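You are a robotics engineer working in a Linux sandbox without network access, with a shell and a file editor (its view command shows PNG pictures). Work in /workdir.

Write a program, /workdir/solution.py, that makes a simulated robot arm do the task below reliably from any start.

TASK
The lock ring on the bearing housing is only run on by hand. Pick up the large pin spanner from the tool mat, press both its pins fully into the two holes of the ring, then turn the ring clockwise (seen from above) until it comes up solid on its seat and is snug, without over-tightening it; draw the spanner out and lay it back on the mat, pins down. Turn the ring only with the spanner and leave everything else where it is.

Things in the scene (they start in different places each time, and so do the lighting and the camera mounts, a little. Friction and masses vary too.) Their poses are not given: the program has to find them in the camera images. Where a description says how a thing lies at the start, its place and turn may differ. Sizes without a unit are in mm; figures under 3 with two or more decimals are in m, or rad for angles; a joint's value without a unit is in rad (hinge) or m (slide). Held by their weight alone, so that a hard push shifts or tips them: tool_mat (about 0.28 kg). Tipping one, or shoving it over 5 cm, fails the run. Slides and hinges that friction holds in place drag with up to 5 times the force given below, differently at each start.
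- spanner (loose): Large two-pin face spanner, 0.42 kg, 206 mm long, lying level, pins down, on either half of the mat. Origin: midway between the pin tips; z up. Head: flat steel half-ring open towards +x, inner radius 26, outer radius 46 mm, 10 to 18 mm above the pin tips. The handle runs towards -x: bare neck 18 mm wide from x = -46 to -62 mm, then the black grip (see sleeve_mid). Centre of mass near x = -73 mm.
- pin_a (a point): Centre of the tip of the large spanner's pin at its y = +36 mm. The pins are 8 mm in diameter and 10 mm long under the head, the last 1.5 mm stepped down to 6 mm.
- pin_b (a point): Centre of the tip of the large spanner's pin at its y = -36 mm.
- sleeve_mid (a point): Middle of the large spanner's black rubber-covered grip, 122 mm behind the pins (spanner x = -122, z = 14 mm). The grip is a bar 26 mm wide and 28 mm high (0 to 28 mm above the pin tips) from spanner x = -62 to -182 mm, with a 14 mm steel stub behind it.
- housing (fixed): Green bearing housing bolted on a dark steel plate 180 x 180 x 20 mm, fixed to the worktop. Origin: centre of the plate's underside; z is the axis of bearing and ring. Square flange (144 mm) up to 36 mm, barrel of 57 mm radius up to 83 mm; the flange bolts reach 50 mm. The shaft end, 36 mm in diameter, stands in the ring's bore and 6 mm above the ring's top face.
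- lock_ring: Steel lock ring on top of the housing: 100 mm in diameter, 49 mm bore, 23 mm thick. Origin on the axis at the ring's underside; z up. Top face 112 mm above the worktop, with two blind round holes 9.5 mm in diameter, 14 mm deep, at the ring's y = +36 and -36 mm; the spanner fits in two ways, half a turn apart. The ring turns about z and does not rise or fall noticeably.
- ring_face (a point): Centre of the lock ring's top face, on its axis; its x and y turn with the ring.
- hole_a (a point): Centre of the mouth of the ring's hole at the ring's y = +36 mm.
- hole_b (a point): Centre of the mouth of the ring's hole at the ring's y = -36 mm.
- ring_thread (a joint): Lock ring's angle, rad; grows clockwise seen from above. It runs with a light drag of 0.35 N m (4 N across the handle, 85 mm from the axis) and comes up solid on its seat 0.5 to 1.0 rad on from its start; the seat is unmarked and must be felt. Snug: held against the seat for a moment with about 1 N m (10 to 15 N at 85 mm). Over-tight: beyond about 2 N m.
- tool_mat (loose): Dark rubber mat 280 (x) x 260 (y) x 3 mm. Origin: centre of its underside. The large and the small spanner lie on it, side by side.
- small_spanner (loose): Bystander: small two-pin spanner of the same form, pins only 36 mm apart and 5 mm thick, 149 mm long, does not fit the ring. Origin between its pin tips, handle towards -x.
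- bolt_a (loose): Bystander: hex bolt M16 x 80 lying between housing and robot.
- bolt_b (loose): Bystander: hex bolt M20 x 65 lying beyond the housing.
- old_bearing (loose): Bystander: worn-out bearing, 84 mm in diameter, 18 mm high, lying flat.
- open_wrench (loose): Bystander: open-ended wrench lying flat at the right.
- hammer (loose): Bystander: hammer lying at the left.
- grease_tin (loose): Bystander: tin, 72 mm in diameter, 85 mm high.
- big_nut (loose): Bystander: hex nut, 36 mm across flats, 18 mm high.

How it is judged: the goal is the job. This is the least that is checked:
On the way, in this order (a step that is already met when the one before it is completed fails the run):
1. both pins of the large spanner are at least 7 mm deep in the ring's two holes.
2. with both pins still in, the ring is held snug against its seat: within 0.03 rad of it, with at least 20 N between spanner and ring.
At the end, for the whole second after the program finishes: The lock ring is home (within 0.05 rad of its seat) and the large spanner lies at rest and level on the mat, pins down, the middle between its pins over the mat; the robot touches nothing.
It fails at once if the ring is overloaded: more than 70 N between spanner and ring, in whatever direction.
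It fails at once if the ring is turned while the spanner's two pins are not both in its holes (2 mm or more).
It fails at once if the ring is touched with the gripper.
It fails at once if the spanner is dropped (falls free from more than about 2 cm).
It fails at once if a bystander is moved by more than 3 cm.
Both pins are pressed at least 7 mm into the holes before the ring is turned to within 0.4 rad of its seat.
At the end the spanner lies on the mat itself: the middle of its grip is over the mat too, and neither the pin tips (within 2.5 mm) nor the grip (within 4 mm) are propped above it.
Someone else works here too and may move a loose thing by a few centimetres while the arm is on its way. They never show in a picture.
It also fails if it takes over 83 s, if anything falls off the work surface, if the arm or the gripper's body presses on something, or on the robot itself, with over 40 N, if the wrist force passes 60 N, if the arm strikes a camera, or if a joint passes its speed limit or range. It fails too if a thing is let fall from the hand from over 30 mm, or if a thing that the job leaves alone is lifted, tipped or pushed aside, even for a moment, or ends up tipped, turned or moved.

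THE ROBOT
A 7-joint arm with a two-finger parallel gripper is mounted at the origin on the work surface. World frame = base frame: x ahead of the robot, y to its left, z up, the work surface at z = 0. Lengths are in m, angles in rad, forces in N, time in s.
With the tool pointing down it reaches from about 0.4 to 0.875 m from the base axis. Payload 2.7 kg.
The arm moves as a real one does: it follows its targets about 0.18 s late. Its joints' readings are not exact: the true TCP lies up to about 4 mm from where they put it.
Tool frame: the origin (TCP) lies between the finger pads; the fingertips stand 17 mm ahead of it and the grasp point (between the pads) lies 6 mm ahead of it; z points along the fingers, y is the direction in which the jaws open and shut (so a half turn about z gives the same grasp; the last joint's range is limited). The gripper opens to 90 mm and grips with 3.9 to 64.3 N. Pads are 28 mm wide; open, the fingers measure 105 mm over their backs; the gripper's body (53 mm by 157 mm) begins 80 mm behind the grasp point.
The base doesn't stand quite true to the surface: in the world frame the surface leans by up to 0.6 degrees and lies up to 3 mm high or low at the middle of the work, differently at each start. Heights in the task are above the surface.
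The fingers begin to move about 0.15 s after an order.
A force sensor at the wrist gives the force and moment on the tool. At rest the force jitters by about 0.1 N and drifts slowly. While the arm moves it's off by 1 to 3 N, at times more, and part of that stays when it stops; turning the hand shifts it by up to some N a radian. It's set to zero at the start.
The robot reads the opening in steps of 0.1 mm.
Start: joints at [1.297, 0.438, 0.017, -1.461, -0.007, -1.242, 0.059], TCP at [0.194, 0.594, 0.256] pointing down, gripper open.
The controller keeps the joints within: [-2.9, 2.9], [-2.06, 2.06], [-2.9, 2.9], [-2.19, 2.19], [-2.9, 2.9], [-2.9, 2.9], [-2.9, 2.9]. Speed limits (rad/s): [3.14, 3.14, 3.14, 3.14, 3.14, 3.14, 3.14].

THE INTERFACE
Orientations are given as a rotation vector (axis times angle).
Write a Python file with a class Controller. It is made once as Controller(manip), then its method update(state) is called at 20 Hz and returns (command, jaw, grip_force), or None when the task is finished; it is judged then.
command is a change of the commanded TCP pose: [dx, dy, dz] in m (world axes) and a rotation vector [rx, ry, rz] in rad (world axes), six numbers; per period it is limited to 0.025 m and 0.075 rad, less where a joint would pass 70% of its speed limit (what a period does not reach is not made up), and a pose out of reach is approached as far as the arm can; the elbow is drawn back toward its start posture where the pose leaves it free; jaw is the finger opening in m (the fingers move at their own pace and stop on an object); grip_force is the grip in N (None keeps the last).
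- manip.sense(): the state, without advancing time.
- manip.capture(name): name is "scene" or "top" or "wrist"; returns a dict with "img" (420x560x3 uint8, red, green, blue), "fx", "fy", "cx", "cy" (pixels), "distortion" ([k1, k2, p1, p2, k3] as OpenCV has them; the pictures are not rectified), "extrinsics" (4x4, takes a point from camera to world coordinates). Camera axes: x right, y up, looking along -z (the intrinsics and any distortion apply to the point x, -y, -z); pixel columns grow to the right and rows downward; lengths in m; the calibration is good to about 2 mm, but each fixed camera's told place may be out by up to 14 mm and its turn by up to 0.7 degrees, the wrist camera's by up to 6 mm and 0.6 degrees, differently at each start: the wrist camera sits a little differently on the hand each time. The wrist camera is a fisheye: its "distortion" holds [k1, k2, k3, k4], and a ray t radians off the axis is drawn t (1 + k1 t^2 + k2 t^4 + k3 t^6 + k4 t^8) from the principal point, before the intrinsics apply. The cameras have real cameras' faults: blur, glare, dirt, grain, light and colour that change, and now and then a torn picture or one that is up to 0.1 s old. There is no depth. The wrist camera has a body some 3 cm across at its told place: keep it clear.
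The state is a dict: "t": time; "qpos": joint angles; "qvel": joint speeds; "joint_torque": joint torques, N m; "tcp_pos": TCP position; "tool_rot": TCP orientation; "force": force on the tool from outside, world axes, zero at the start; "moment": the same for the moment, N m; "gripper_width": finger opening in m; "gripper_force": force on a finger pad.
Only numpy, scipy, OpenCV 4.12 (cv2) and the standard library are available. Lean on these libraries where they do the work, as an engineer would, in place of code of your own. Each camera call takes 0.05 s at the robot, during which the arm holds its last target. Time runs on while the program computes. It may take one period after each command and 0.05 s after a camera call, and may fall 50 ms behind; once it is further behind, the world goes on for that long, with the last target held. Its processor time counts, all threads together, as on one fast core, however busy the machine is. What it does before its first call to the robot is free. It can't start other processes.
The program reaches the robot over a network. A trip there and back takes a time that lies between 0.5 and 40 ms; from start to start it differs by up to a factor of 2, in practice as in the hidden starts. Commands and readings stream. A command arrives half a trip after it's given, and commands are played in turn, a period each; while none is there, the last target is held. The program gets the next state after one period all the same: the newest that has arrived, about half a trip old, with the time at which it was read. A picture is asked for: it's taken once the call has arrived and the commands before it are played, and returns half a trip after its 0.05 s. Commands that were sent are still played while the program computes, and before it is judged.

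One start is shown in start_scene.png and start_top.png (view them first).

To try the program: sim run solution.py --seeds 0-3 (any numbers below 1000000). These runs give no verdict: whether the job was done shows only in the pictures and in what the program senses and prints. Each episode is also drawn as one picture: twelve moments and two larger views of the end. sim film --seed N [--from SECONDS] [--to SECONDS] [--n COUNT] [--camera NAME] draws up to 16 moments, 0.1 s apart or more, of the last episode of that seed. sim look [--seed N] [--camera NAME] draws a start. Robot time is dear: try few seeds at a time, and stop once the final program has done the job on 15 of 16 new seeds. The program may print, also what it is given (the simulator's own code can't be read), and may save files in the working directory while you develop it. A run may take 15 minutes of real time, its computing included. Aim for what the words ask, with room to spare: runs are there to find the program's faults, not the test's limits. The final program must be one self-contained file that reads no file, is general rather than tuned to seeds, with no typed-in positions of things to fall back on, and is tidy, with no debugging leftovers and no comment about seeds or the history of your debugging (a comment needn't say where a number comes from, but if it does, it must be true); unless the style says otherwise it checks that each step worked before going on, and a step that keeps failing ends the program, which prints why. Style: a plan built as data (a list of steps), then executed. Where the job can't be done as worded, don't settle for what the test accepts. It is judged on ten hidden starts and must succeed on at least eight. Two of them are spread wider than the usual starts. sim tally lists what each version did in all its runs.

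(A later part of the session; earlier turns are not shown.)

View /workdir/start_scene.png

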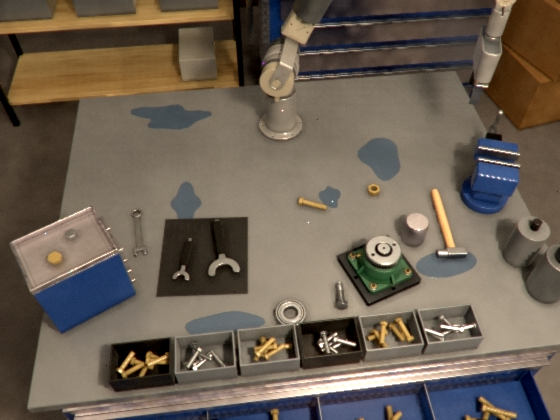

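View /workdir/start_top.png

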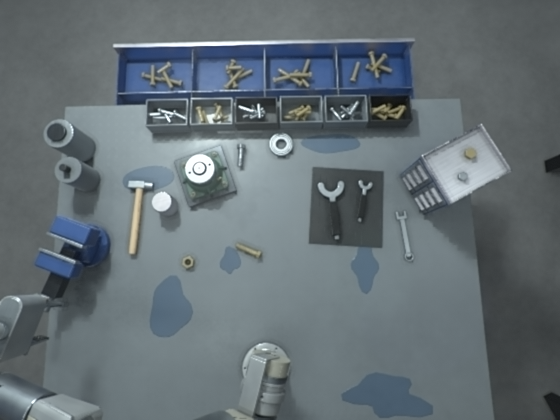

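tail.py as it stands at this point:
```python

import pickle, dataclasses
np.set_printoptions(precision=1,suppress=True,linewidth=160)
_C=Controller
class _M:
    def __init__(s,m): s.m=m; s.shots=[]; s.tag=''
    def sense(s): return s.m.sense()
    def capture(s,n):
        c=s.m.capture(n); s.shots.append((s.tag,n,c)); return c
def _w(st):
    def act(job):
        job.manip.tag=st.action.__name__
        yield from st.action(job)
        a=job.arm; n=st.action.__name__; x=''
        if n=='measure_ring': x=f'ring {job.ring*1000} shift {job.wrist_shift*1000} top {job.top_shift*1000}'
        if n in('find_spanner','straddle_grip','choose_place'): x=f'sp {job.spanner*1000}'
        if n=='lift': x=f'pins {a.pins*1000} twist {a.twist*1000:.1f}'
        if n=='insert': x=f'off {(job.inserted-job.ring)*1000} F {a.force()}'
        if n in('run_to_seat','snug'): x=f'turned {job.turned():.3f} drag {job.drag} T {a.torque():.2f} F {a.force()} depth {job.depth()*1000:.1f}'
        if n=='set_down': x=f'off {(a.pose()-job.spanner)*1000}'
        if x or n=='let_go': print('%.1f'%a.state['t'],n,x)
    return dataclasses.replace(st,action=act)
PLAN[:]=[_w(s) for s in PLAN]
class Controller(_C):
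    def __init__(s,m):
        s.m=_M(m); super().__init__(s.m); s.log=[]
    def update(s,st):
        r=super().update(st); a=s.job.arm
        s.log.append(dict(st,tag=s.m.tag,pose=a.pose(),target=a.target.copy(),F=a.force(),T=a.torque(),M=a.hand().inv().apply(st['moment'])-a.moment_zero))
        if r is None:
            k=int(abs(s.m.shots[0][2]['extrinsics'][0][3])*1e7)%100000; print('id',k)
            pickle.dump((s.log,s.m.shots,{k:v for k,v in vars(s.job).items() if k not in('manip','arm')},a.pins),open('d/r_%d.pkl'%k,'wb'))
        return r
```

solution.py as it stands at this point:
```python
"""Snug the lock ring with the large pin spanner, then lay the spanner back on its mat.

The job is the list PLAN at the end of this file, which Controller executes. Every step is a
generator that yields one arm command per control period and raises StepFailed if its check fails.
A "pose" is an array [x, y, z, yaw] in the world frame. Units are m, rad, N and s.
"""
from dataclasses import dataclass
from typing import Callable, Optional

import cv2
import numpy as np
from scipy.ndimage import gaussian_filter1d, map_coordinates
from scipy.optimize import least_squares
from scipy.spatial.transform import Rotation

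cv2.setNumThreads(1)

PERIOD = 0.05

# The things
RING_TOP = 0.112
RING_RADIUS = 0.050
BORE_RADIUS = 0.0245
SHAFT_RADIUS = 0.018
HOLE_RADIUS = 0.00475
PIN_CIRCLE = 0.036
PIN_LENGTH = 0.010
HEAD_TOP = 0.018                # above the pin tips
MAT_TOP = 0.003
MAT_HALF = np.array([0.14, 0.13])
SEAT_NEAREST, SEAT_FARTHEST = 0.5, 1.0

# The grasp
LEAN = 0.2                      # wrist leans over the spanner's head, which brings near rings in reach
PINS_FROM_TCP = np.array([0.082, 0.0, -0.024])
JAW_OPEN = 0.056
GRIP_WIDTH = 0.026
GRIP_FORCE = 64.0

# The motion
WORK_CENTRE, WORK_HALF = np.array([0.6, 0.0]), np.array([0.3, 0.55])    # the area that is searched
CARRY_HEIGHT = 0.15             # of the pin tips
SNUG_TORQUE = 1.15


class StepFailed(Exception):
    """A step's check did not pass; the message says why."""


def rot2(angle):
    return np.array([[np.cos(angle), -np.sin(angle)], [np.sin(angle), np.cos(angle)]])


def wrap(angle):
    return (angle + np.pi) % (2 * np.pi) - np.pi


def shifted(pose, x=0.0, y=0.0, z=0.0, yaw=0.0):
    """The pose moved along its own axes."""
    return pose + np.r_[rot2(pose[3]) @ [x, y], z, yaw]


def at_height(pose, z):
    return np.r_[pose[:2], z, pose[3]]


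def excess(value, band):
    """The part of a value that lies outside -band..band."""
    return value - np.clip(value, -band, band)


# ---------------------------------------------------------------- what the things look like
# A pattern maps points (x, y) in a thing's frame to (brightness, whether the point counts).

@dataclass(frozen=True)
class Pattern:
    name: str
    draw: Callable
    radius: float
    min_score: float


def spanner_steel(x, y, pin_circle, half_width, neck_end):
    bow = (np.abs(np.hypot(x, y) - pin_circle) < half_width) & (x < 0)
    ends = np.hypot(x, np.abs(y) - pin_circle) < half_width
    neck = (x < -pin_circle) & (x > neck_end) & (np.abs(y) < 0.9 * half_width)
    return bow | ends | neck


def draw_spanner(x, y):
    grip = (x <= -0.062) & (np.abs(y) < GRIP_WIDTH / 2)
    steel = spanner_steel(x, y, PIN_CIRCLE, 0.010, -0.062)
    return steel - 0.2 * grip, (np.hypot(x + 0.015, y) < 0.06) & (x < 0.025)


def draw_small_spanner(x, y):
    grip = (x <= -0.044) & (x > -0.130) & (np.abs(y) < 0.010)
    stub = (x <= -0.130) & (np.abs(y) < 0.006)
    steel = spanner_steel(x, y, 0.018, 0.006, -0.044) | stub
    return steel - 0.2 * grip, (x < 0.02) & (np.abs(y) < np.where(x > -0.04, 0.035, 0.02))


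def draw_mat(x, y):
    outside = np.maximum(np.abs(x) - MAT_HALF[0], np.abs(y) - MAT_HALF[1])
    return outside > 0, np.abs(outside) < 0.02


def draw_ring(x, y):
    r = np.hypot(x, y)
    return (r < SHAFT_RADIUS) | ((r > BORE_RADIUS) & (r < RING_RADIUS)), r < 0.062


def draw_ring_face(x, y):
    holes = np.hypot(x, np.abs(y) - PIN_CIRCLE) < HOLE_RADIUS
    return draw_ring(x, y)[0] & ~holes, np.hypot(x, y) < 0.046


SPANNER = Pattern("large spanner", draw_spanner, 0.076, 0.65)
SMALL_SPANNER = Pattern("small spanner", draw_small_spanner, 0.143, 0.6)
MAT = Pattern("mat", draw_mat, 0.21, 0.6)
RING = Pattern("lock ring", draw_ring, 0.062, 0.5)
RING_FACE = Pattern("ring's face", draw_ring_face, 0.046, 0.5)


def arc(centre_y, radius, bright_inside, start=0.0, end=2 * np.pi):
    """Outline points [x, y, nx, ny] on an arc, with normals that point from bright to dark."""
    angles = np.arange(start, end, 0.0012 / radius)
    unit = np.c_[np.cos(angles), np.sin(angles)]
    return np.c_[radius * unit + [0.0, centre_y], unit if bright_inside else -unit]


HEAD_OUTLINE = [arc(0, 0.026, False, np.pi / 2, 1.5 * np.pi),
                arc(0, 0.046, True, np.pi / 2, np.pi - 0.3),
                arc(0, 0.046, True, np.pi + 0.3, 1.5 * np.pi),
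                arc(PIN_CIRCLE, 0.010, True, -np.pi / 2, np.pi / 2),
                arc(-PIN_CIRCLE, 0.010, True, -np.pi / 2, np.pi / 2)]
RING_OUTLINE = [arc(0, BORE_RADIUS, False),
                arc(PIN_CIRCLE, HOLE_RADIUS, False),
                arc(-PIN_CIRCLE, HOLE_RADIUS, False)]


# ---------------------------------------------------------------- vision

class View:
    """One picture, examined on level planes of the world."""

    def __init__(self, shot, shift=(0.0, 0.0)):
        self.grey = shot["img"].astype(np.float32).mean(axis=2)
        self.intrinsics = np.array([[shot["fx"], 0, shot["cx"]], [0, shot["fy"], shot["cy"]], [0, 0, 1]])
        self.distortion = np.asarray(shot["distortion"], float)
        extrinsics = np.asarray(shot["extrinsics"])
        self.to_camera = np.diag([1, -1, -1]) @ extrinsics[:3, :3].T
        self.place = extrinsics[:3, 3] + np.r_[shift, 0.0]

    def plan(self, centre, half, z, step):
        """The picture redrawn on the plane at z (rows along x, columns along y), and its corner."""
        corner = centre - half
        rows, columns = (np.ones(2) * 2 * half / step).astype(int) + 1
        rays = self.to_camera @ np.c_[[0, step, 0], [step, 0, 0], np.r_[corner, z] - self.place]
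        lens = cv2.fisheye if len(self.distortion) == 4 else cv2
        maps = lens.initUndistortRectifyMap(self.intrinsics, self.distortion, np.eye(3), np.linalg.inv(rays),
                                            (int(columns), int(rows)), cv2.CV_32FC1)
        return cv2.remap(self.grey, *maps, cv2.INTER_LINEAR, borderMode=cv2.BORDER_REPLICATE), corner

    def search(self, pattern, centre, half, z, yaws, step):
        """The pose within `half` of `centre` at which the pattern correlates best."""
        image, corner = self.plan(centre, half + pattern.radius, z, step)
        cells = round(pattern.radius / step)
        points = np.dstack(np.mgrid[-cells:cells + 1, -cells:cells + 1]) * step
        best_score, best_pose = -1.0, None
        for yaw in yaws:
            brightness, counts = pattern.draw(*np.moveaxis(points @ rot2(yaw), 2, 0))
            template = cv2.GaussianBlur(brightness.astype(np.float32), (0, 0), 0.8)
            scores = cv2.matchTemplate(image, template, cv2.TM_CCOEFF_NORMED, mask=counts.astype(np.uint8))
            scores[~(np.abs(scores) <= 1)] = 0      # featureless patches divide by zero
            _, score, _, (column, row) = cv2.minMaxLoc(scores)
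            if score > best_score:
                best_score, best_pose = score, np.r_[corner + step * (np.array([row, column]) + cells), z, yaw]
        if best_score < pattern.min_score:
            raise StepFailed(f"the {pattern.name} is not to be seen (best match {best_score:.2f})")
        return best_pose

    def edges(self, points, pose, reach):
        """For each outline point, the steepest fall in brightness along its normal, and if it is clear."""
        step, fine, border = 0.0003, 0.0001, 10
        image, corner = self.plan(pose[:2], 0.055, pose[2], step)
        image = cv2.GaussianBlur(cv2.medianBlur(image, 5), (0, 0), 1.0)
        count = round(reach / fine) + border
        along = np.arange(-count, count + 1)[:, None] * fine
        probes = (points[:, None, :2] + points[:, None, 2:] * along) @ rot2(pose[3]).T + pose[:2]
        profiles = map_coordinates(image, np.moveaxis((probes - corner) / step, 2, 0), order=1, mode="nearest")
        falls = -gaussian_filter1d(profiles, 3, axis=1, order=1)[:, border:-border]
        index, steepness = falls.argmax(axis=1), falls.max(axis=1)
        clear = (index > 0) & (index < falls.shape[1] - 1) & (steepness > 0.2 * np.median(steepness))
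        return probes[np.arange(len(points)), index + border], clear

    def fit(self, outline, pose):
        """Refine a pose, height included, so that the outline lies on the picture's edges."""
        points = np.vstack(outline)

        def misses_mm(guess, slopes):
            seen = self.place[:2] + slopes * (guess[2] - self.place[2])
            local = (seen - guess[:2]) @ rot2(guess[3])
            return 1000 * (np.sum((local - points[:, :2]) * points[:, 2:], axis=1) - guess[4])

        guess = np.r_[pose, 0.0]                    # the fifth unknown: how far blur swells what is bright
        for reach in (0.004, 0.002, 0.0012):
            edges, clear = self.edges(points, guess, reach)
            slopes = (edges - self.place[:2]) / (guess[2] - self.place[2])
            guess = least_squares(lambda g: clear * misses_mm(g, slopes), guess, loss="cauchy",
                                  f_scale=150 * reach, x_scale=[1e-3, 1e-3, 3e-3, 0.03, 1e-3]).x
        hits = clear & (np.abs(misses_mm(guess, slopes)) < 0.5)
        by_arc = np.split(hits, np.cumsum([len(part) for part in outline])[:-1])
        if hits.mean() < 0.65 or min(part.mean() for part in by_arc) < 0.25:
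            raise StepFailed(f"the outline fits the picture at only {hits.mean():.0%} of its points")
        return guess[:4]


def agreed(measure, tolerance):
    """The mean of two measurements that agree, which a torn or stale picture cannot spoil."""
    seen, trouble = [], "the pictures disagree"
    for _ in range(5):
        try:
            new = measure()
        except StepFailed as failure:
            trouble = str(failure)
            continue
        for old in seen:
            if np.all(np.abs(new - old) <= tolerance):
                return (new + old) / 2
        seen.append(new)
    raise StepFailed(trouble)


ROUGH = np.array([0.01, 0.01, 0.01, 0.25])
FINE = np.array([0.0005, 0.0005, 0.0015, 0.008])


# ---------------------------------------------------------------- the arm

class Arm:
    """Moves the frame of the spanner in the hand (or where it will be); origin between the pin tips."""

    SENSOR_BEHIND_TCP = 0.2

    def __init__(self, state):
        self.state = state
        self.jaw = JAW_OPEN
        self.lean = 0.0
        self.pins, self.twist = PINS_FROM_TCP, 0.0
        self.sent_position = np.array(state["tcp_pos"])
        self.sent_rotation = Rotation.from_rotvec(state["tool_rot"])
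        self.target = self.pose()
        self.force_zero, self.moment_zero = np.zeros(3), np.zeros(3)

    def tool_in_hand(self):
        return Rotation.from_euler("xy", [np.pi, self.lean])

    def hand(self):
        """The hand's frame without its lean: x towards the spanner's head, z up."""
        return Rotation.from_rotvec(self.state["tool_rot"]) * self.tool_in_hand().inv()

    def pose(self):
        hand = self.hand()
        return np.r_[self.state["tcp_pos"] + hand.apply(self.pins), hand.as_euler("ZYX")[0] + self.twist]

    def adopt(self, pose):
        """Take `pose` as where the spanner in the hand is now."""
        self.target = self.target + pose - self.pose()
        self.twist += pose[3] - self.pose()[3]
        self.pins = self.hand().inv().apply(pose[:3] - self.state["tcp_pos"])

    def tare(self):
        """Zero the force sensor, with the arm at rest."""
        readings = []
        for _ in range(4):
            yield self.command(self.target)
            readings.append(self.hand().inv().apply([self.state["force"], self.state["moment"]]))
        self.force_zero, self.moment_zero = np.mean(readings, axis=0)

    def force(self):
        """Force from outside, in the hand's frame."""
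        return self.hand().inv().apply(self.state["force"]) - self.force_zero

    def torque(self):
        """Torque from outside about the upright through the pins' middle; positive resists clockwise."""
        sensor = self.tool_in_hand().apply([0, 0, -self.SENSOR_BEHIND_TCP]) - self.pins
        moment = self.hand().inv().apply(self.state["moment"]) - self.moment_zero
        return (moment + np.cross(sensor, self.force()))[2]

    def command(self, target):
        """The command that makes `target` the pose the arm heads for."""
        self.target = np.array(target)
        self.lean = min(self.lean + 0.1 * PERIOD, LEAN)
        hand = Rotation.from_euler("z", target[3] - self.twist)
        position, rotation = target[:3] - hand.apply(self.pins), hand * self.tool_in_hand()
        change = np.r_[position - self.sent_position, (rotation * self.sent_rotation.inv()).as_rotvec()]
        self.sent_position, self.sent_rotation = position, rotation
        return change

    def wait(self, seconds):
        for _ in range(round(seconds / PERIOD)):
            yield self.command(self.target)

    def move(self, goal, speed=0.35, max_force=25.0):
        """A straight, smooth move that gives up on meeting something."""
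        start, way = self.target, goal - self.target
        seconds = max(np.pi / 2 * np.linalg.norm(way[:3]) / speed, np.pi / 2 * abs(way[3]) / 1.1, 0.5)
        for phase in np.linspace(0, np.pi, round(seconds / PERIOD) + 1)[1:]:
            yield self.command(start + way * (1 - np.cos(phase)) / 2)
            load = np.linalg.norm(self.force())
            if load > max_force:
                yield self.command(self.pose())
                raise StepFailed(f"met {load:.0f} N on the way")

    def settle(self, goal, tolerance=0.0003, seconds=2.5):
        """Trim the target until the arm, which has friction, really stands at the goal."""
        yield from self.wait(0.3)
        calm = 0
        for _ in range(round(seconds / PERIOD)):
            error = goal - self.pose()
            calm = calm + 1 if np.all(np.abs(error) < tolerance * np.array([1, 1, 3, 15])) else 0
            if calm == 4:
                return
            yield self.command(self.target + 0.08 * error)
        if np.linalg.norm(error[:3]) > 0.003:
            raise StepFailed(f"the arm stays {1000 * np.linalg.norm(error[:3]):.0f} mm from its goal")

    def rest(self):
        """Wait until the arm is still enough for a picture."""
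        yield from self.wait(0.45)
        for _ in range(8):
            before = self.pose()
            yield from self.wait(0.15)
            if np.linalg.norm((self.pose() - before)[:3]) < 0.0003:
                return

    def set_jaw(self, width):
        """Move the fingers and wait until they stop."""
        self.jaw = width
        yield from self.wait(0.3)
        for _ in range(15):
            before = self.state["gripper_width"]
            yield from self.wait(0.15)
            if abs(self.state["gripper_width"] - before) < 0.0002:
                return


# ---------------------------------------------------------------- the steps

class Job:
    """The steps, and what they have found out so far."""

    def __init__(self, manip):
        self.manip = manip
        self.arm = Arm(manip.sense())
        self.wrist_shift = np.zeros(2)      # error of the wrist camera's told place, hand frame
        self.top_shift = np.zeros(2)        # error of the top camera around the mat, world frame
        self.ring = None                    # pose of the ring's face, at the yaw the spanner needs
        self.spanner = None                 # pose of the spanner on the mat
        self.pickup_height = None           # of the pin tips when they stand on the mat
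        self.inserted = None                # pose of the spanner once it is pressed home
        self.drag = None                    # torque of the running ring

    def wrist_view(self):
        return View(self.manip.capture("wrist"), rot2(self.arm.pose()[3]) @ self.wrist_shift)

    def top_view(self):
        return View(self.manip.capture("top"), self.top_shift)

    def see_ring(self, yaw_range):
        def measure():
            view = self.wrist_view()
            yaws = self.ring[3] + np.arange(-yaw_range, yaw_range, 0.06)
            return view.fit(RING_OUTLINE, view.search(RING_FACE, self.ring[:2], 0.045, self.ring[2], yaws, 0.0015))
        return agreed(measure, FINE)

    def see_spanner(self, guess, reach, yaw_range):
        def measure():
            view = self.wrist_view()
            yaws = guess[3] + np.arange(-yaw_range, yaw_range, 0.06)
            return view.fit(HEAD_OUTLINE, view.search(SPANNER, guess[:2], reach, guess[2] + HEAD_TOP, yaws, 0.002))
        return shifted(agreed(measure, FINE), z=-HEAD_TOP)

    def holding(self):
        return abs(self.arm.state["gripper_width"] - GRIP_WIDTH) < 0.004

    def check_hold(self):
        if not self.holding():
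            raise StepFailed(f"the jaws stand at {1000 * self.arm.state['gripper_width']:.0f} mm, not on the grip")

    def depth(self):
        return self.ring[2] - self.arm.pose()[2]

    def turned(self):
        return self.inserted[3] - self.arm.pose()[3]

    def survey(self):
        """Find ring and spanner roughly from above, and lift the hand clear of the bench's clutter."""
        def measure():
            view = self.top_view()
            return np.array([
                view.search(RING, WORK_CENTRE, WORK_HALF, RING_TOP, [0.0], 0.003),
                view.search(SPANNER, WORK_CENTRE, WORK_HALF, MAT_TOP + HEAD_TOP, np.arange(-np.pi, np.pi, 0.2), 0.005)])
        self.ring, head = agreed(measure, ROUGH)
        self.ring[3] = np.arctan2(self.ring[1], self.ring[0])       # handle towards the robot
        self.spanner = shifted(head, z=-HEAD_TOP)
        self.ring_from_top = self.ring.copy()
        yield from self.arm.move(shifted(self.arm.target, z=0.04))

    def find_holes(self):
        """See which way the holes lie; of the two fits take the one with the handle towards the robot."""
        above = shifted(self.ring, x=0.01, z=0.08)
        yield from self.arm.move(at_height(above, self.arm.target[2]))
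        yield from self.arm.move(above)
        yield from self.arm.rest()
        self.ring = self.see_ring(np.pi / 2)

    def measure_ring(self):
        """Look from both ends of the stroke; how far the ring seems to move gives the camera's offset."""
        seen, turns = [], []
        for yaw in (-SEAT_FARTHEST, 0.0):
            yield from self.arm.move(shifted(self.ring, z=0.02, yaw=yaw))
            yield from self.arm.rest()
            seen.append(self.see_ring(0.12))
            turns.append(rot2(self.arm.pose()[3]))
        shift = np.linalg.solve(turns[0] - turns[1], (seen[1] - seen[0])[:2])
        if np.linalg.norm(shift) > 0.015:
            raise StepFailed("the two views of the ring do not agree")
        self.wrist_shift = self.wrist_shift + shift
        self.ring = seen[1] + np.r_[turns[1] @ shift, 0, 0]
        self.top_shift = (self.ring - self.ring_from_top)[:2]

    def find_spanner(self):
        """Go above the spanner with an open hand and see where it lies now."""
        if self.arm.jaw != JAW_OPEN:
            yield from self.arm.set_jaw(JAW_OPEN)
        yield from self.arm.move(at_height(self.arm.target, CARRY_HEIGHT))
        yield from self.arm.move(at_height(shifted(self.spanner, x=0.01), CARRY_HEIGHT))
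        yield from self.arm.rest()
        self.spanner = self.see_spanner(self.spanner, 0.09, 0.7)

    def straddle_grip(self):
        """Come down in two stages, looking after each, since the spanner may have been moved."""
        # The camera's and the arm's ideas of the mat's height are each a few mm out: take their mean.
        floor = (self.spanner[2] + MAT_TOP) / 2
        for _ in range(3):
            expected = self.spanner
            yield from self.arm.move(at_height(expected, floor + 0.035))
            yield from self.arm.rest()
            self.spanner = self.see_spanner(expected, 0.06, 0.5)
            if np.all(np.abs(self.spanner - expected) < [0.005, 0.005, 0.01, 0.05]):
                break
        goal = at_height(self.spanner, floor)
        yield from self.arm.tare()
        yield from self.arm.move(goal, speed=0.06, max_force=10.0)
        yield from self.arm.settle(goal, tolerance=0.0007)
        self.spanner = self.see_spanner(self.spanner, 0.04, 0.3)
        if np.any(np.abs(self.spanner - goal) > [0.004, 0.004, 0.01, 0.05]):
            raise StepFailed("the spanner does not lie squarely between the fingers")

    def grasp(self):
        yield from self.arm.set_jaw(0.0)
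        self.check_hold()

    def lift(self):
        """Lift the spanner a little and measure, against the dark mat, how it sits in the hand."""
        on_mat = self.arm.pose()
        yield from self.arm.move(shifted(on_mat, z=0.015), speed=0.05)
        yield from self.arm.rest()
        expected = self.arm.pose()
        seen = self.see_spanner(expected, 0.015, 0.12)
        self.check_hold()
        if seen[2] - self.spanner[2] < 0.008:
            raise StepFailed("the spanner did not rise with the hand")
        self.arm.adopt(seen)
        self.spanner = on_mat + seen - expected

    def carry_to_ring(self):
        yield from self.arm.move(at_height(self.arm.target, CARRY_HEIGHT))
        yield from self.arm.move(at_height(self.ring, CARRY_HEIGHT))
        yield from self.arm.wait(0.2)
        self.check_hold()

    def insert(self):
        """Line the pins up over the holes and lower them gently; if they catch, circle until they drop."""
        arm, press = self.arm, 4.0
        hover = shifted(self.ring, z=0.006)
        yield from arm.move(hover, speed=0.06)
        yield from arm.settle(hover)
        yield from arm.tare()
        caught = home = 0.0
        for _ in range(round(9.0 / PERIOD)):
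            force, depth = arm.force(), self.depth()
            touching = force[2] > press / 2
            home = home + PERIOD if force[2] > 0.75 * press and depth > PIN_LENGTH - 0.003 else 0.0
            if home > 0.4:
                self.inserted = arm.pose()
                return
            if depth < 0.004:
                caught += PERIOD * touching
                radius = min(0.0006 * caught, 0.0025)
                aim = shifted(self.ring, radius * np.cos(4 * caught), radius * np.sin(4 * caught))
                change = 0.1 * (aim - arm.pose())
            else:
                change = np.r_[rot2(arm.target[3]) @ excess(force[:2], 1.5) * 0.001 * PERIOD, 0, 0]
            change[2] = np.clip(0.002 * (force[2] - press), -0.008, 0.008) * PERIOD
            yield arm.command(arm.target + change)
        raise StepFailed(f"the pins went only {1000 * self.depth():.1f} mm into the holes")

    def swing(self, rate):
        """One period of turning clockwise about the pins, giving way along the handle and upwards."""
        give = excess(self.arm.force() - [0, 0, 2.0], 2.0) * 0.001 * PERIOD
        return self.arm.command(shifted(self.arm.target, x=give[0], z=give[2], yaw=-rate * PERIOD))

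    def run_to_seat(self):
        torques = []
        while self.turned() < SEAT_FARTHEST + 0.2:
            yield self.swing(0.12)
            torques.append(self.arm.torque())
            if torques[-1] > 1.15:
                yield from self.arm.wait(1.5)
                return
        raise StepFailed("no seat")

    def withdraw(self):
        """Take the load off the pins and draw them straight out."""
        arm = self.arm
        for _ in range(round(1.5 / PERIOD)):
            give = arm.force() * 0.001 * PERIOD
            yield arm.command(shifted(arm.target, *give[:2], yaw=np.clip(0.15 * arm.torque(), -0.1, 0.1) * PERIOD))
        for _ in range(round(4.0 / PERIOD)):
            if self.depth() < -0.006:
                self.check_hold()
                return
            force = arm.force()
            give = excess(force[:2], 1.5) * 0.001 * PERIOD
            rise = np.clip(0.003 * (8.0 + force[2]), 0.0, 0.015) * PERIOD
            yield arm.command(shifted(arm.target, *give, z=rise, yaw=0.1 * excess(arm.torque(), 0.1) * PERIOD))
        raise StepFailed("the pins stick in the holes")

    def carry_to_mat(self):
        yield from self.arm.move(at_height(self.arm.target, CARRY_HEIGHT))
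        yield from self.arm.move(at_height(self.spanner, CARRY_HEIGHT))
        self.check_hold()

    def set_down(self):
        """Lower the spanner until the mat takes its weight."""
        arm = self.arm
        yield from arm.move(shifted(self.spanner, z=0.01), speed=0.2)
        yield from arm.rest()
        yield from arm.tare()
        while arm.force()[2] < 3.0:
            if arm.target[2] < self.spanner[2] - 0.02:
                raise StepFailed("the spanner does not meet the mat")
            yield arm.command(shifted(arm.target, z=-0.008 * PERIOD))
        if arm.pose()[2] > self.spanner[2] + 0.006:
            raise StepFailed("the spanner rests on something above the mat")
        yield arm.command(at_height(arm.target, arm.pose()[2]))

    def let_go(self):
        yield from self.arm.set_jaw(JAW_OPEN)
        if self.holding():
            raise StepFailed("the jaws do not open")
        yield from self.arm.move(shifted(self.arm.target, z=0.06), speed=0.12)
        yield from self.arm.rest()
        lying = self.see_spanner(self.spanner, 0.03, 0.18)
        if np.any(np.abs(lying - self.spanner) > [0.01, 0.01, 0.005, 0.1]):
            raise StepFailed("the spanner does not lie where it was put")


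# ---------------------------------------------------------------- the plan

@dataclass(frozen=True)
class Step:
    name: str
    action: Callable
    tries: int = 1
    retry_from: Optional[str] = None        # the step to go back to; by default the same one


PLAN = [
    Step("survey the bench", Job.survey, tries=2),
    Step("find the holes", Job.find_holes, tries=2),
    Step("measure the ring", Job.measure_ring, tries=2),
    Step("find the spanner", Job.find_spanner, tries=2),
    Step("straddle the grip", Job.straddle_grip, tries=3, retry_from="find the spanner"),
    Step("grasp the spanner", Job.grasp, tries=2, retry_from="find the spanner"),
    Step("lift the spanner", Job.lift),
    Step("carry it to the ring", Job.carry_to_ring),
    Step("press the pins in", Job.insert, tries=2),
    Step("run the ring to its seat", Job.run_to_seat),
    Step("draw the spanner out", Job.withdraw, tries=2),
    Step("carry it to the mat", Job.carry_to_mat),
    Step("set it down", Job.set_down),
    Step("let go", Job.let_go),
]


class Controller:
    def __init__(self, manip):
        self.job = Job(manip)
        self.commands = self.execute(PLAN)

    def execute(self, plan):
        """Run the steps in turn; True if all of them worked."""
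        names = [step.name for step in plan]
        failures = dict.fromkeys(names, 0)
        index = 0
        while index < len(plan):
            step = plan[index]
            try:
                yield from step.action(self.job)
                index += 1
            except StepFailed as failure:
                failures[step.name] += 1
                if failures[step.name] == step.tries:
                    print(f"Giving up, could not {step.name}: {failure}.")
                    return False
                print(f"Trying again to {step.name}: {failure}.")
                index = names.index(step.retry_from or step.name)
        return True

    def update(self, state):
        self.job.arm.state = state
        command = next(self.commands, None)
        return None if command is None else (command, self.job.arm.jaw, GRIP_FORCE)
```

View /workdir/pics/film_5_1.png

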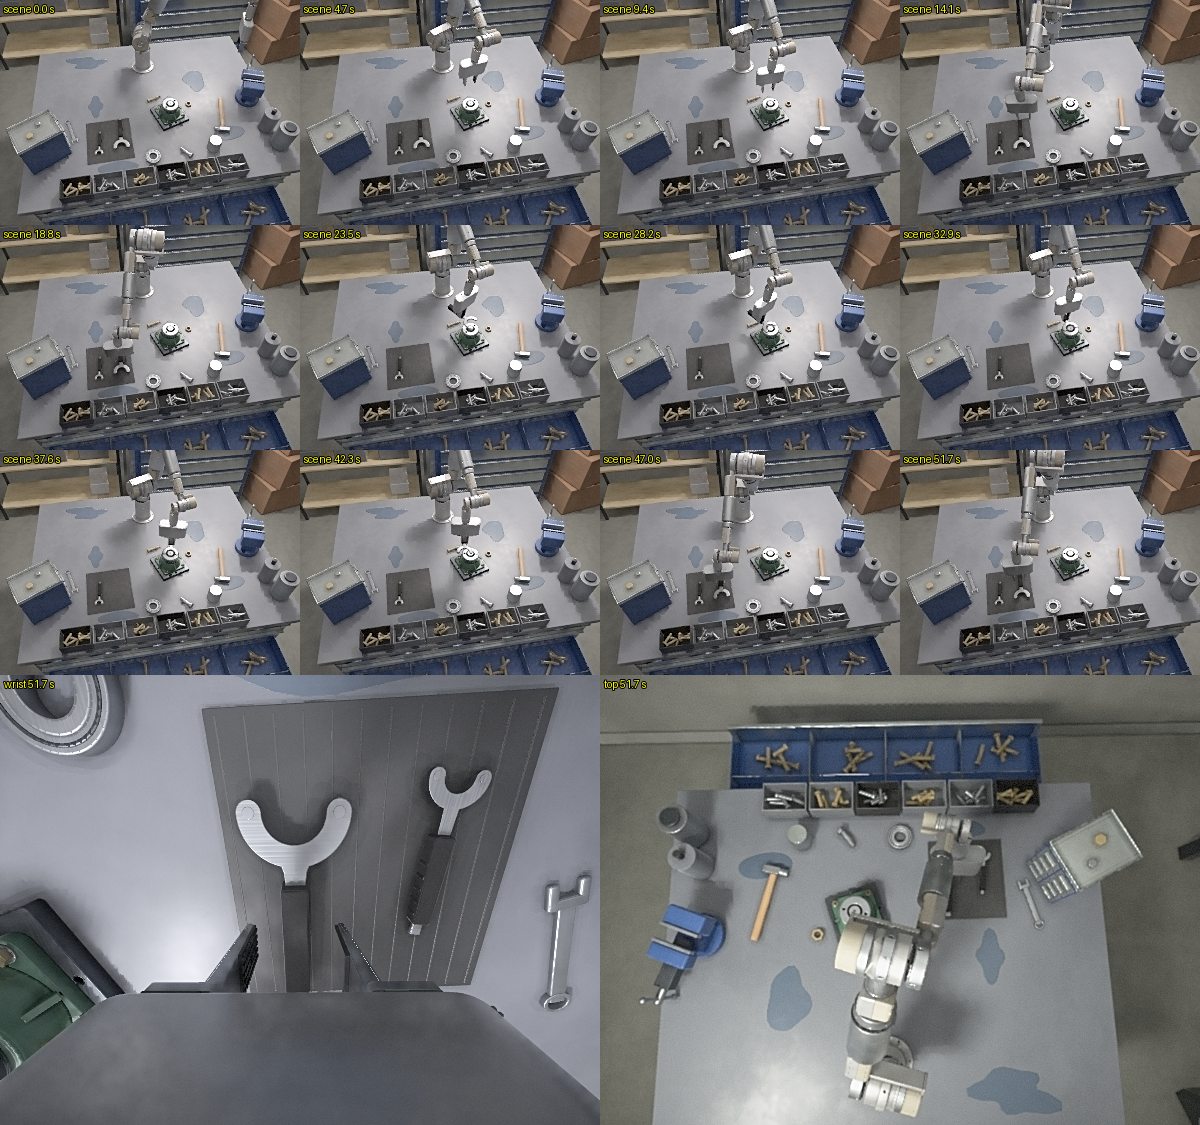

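```bash
cd /workdir; cat > ed.py <<'E'
s=open('solution.py').read()
def rep(a,b):
    global s
    assert s.count(a)==1,(a,s.count(a)); s=s.replace(a,b)
def between(a,b,new):
    global s
    i=s.index(a); j=s.index(b,i); s=s[:i]+new+s[j:]
def save(): open('solution.py','w').write(s)
E
cat > e1.py <<'E'
from ed import *
rep('PERIOD = 0.05\n','PERIOD = 0.05\nLAG = 0.25                      # from giving a command to reading its effect\n')
rep('SNUG_TORQUE = 1.15\n','''PRESS = 4.0                     # force with which the pins are pressed in
GIVE = 0.0005                   # speed at which the hand yields to a side force, per N
SNUG_TORQUE = 1.1
SEAT_RISE = 0.2                 # torque above the running drag that tells the seat
SEAT_STIFFNESS = 95.0           # torque per rad of the hand, with the ring on its seat
''')
rep('from dataclasses','from collections import deque\nfrom dataclasses')
rep('''        self.force_zero, self.moment_zero = np.zeros(3), np.zeros(3)
''','''        self.force_zero, self.moment_zero = np.zeros(3), np.zeros(3)
        self.readings = deque(maxlen=5)

    def observe(self, state):
        self.state = state
        self.readings.append(self.hand().inv().apply([state["force"], state["moment"]]))
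''')
between('    def tare(','    def command(','''    def tare(self):
        """Zero the force sensor on its last readings; the arm must not be accelerating."""
        self.force_zero, self.moment_zero = np.mean(self.readings, axis=0)

    def force(self):
        """Force from outside, in the hand's frame."""
        return self.readings[-1][0] - self.force_zero

    def torque(self):
        """Torque from outside about the upright through the pins' middle; positive resists clockwise."""
        sensor = self.tool_in_hand().apply([0, 0, -self.SENSOR_BEHIND_TCP]) - self.pins
        return (self.readings[-1][1] - self.moment_zero + np.cross(sensor, self.force()))[2]

''')
between('    def settle(','    def rest(','''    def lower(self, goal, speed, max_force):
        """Sink steadily towards the goal, steering to stay above it; True if stopped by a touch."""
        for _ in range(round((self.target[2] - goal[2] + 0.01) / speed / PERIOD)):
            if self.force()[2] > max_force:
                yield self.command(shifted(self.target, z=speed * LAG))
                return True
            if self.pose()[2] < goal[2] + speed * LAG:
                break
            yield self.command(self.target + at_height(0.04 * (goal - self.pose()), -speed * PERIOD))
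        return False

''')
rep('''        self.pickup_height = None           # of the pin tips when they stand on the mat
''','')
rep('''        self.spanner = None   ''','''        self.ring_from_top = None           # where the top camera puts it
        self.spanner = None   ''')
rep('error of the top camera around the mat, world frame','error of the top camera, world frame')
between('        yield from self.arm.tare()\n        yield from self.arm.move(goal, speed=0.06','        self.spanner = self.see_spanner(self.spanner, 0.04','''        self.arm.tare()
        if (yield from self.arm.lower(goal, speed=0.02, max_force=5.0)):
            yield from self.arm.move(shifted(self.arm.target, z=0.003))
        yield from self.arm.rest()
''')
rep("self.spanner - goal) > [0.004, 0.004, 0.01, 0.05]","self.spanner - self.arm.pose()) > [0.005, 0.005, 0.01, 0.05]")
between('    def grasp(','    def let_go(','''    def grasp(self):
        yield from self.arm.set_jaw(0.0)
        self.check_hold()
        self.spanner = self.arm.pose()

    def lift(self):
        """Lift the spanner a little and measure, against the dark mat, how it sits in the hand."""
        yield from self.arm.move(shifted(self.arm.target, z=0.02), speed=0.05)
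        yield from self.arm.rest()
        self.check_hold()
        expected = self.arm.pose()
        seen = self.see_spanner(expected, 0.015, 0.12)
        if seen[2] < expected[2] - 0.012:
            raise StepFailed("the spanner did not rise with the hand")
        self.arm.adopt(seen)
        self.spanner = self.spanner + seen - expected

    def carry_to_ring(self):
        yield from self.carry(self.ring)
        yield from self.arm.rest()
        self.check_hold()

    def insert(self):
        """Lower the pins into the holes and press them home; if they catch, circle until they drop."""
        arm, speed = self.arm, 0.008
        # One unbroken descent: after a stop the joints' friction would throw the pins off line.
        arm.tare()
        if (yield from arm.lower(shifted(self.ring, z=0.007), speed=0.018, max_force=6.0)):
            raise StepFailed("the spanner met something above the ring")
        arm.tare()
        caught, home, sinking = 0.0, 0.0, 0.0
        for _ in range(round(9.0 / PERIOD)):
            force, depth = arm.force(), self.depth()
            home = home + PERIOD if force[2] > 0.75 * PRESS and depth > PIN_LENGTH - 0.0015 else 0.0
            if home > 0.3:
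                self.inserted = arm.pose()
                return
            if depth < 0.004:
                caught += PERIOD * (force[2] > PRESS / 2)
                radius = min(0.0006 * caught, 0.0025)
                aim = shifted(self.ring, radius * np.cos(4 * caught), radius * np.sin(4 * caught))
                target = arm.target + at_height((0.15 if caught > 0.3 else 0.04) * (aim - arm.pose()), 0.0)
                press = PRESS
            else:
                target = shifted(arm.target, *excess(force[:2], 1.5) * GIVE * PERIOD)
                press = 2 * PRESS
            step = np.clip(0.002 * (force[2] - press), -speed, speed) * PERIOD
            if force[2] > PRESS and sinking > LAG:
                step, sinking = 0.7 * speed * LAG, 0.0      # take back the travel still under way
            sinking += PERIOD * (force[2] < PRESS / 4)
            yield arm.command(shifted(target, z=step))
        raise StepFailed(f"the pins went only {1000 * self.depth():.1f} mm into the holes")

    def swing(self, angle):
        """Turn clockwise about the pins, yielding along the handle and keeping the pins pressed in."""
        force, risen = self.arm.force(), self.arm.pose()[2] - self.inserted[2]
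        if risen > 0.004:
            raise StepFailed("the pins are climbing out of the holes")
        along, across = excess(force[:2], np.array([2.0, 8.0])) * GIVE * PERIOD
        up = ((force[2] - PRESS) * GIVE - 1.5 * risen) * PERIOD
        return self.arm.command(shifted(self.arm.target, along, across, up, -angle))

    def run_to_seat(self):
        """Turn briskly while the seat cannot be near, then creep until the torque rises above the drag."""
        torques = deque(maxlen=30)
        start = self.turned()
        while (ordered := self.inserted[3] - self.arm.target[3]) < SEAT_FARTHEST + 0.2:
            torque = self.arm.torque()
            if self.turned() > start + 0.05:                # the pins' play is taken up
                torques.append(torque)
                self.drag = np.median(torques)
            # The arm runs on after the seat is felt, so the more drag, the slower it must arrive.
            creep = np.interp(self.drag, [0.5, 1.5], [0.04, 0.025])
            rate = np.clip(2.5 * (SEAT_NEAREST - 0.05 - ordered), creep, 0.25)
            rise = SEAT_RISE if rate == creep else 2 * SEAT_RISE
            if (torques and torque > self.drag + rise) or torque > 2.1:
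                yield self.swing(-rate * LAG)
                return
            yield self.swing(rate * PERIOD)
        raise StepFailed(f"no seat within {self.turned():.2f} rad")

    def snug(self):
        """Hold the snug torque for a moment; a ring that keeps turning under it is not on its seat."""
        wanted = max(SNUG_TORQUE, min(self.drag + 1.5 * SEAT_RISE, 1.95))
        start, held = self.turned(), 0.0
        for _ in range(round(5.0 / PERIOD)):
            lacking = wanted - self.arm.torque()
            held = held + PERIOD if abs(lacking) < 0.15 else 0.0
            if held > 0.8:
                return
            if self.turned() > start + 0.03:
                break
            yield self.swing(1.5 * lacking / SEAT_STIFFNESS * PERIOD)
        raise StepFailed("the ring does not come up solid")

    def withdraw(self):
        """Turn back into the pins' play and draw them straight out."""
        arm = self.arm
        if self.depth() > 0.004 and arm.torque() > 0.2:
            yield from arm.move(shifted(arm.target, yaw=arm.torque() / SEAT_STIFFNESS + 0.008))
            yield from arm.wait(0.2)
        for _ in range(round(4.0 / PERIOD)):
            if self.depth() < -0.004:
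                self.check_hold()
                return
            force = arm.force()
            aside = excess(force[:2], 1.5) * GIVE * PERIOD
            up = np.clip(0.003 * (10.0 + force[2]), 0.0, 0.015) * PERIOD
            yield arm.command(shifted(arm.target, *aside, up, 2 * arm.torque() / SEAT_STIFFNESS * PERIOD))
        raise StepFailed("the pins stick in the holes")

    def carry_to_mat(self):
        """Head for a clear place on the mat as it lies now, or else for where the spanner was taken."""
        def measure():
            view = self.top_view()
            mat = view.search(MAT, shifted(self.spanner, x=-0.09)[:2], 0.14, MAT_TOP, np.arange(-0.8, 0.8, 0.04), 0.005)
            yaws = self.spanner[3] + np.arange(-0.8, 0.8, 0.04)
            return np.array([mat, view.search(SMALL_SPANNER, mat[:2], 0.14, MAT_TOP + 0.012, yaws, 0.003)])
        try:
            self.spanner = clear_place(self.spanner, *agreed(measure, ROUGH))
        except StepFailed as failure:
            print(f"The spanner goes back where it was taken: {failure}.")
        yield from self.carry(self.spanner)
        self.check_hold()

    def set_down(self):
        """Lower the spanner until the mat takes its weight."""
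        arm = self.arm
        yield from arm.move(shifted(self.spanner, z=0.012), speed=0.2)
        yield from arm.rest()
        arm.tare()
        if not (yield from arm.lower(shifted(self.spanner, z=-0.01), speed=0.008, max_force=3.0)):
            raise StepFailed("the spanner does not meet the mat")
        if arm.pose()[2] > self.spanner[2] + 0.004:
            raise StepFailed("the spanner rests on something above the mat")

''')
rep('''    def survey(self):''','''    def carry(self, pose):
        """Rise, then travel to above the pose."""
        yield from self.arm.move(at_height(self.arm.target, CARRY_HEIGHT))
        yield from self.arm.move(at_height(pose, CARRY_HEIGHT))

    def survey(self):''')
rep('''        yield from self.arm.move(at_height(self.arm.target, CARRY_HEIGHT))
        yield from self.arm.move(at_height(shifted(self.spanner, x=0.01), CARRY_HEIGHT))
''','''        yield from self.carry(shifted(self.spanner, x=0.04))
''')
rep("self.drag = None   ","self.drag = 0.0    ")
rep('''class Job:''','''def clear_place(taken_from, mat, small):
    """The pose nearest `taken_from` with room to the mat's edges and to the small spanner."""
    shifts = np.mgrid[-12:13, -12:13].reshape(2, -1).T * 0.005

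    def placed(points):
        return taken_from[:2] + shifts[:, None] + np.array(points) @ rot2(taken_from[3]).T

    feet = placed([[0, PIN_CIRCLE], [0, -PIN_CIRCLE], [-0.182, GRIP_WIDTH / 2], [-0.182, -GRIP_WIDTH / 2]])
    to_edge = (MAT_HALF - np.abs((feet - mat[:2]) @ rot2(mat[3]))).min(axis=(1, 2))
    spine = placed([[x, 0] for x in np.linspace(-0.17, 0, 10)])
    small_spine = np.array([shifted(small, x)[:2] for x in np.linspace(-0.13, 0, 10)])
    to_small = np.linalg.norm(spine[:, :, None] - small_spine, axis=3).min(axis=(1, 2)) - (0.046 + 0.024)
    room = np.minimum(np.minimum(to_edge, to_small), 0.03)
    best = np.argmax(room - 0.1 * np.linalg.norm(shifts, axis=1))
    return taken_from + np.r_[shifts[best], 0, 0]


class Job:''')
between('    Step("lift the spanner"','class Controller','''    Step("lift the spanner", Job.lift, tries=3),
    Step("carry it to the ring", Job.carry_to_ring),
    Step("press the pins in", Job.insert, tries=2, retry_from="carry it to the ring"),
    Step("run the ring to its seat", Job.run_to_seat),
    Step("snug the ring", Job.snug, tries=3, retry_from="run the ring to its seat"),
    Step("draw the spanner out", Job.withdraw, tries=2),
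    Step("carry it to the mat", Job.carry_to_mat),
    Step("set it down", Job.set_down, tries=2, retry_from="carry it to the mat"),
    Step("let go", Job.let_go),
]


''')
rep("self.job.arm.state = state","self.job.arm.observe(state)")
save()
E
python3 e1.py
python3 - <<'E'
s=open('/workdir/tail.py').read()
s=s.replace("'choose_place'","'carry_to_mat'").replace("drag {job.drag}","drag {job.drag:.2f}")
s=s.replace("print('id',k)","""L=[l for l in s.log if l['tag'] in('run_to_seat','snug')]; print('id',k, L and 'Tmax %.2f Fmax %.1f rise %.1f'%(max(l['T'] for l in L),max(np.linalg.norm(l['F']) for l in L),1000*max(l['pose'][2]-s.job.inserted[2] for l in L)),{t:round(float(max([np.linalg.norm(l['F']) for l in s.log if l['tag']==t]+[0])),1) for t in('straddle_grip','grasp','insert','withdraw','let_go')})""")
open('/workdir/tail.py','w').write(s)
E
cat solution.py tail.py > dev.py; sim run dev.py --seeds 2-4
```

```text
seed 2: ran (62.28 s, 1.05 s of it while the program computed)
  peaks (forces smoothed over 0.04 s; joint_speed as a share of its limit): {'wrist_N': 13.32, 'joint_speed': 0.38}
  printed:
    Trying again to measure the ring: the ring's face is not to be seen (best match 0.47).
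    14.0 measure_ring ring [ 410.3  214.2  110.7 -137.3] shift [3.7 2.3] top [-13.7  -7.8]
    18.6 find_spanner sp [ 548.8 -285.3   -2.7  -89.6]
    23.2 straddle_grip sp [ 549.5 -284.3   -2.6  -89.6]
    25.7 lift pins [ 82.5   0.3 -26.3] twist -1.6
    34.1 insert off [ -0.1  -0.  -10.8   0.2] F [-0.5  0.7 10.9]
    45.7 run_to_seat turned 0.735 drag 1.00 T 1.42 F [ 2.3 -4.8  5. ] depth 10.5
    48.7 snug turned 0.733 drag 1.00 T 1.20 F [ 2.2 -5.7  3.4] depth 10.6
    53.8 carry_to_mat sp [ 549.5 -284.3   -2.5  -90.8]
    58.5 set_down off [-0.2  0.2  0.   0.1]
    60.8 let_go 
    id 81663 Tmax 1.79 Fmax 15.9 rise 0.9 {'straddle_grip': 1.9, 'grasp': 3.2, 'insert': 12.8, 'withdraw': 8.4, 'let_go': 13.8}
seed 3: ran (65.83 s, 1.18 s of it while the program computed)
  peaks (forces smoothed over 0.04 s; joint_speed as a share of its limit): {'wrist_N': 13.34, 'joint_speed': 0.36}
  printed:
    11.6 measure_ring ring [482.7 156.2 109.7 462.2] shift [-1.3  0.7] top [-4.3  6.2]
    15.6 find_spanner sp [ 525.9 -233.4   -1.4   49.2]
    20.6 straddle_grip sp [ 527.1 -233.8   -0.9   46.4]
    22.9 lift pins [ 83.    0.4 -25.3] twist -0.5
    30.9 insert off [  0.1  -0.1 -11.    0.3] F [-0.7  1.1 11.9]
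    50.4 run_to_seat turned 0.993 drag 1.00 T 1.46 F [ 1.7 -3.3  2.3] depth 10.6
    53.1 snug turned 0.989 drag 1.00 T 1.30 F [ 0.7 -6.7  3.4] depth 10.8
    57.8 carry_to_mat sp [ 527.4 -233.1   -0.9   46.9]
    61.9 set_down off [-0.   0.1  0.   0.1]
    64.2 let_go 
    id 89983 Tmax 1.86 Fmax 16.7 rise 1.4 {'straddle_grip': 2.1, 'grasp': 3.4, 'insert': 13.5, 'withdraw': 8.1, 'let_go': 13.6}
seed 4: ran (59.05 s, 1.27 s of it while the program computed)
  peaks (forces smoothed over 0.04 s; joint_speed as a share of its limit): {'wrist_N': 10.84, 'joint_speed': 0.37}
  printed:
    12.3 measure_ring ring [ 557.9  267.2  106.3 -139.5] shift [-0.8  0.3] top [7.9 0.2]
    15.7 find_spanner sp [ 671.1 -191.6   -4.5   99.4]
    20.3 straddle_grip sp [ 672.1 -191.6   -3.5   98. ]
    22.7 lift pins [ 82.1  -0.5 -27.9] twist 1.3
    31.6 insert off [  0.5   0.1 -11.    0.3] F [-1.2 -0.2  8.4]
    41.4 run_to_seat turned 0.730 drag 0.39 T 0.73 F [-1.7  5.9  4.9] depth 10.9
    45.9 snug turned 0.729 drag 0.39 T 1.15 F [-2.5 -7.4  4. ] depth 10.9
    51.2 carry_to_mat sp [ 672.1 -191.8   -3.6  100.8]
    55.3 set_down off [ 0.8 -0.1  0.1 -0. ]
    57.6 let_go 
    id 29068 Tmax 1.32 Fmax 15.0 rise 0.3 {'straddle_grip': 1.9, 'grasp': 2.3, 'insert': 8.7, 'withdraw': 9.0, 'let_go': 7.5}
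seed 2 drawn, picture: /workdir/pics/film_8_2.png
seed 3 drawn, picture: /workdir/pics/film_8_3.png
seed 4 drawn, picture: /workdir/pics/film_8_4.png
3 run
```

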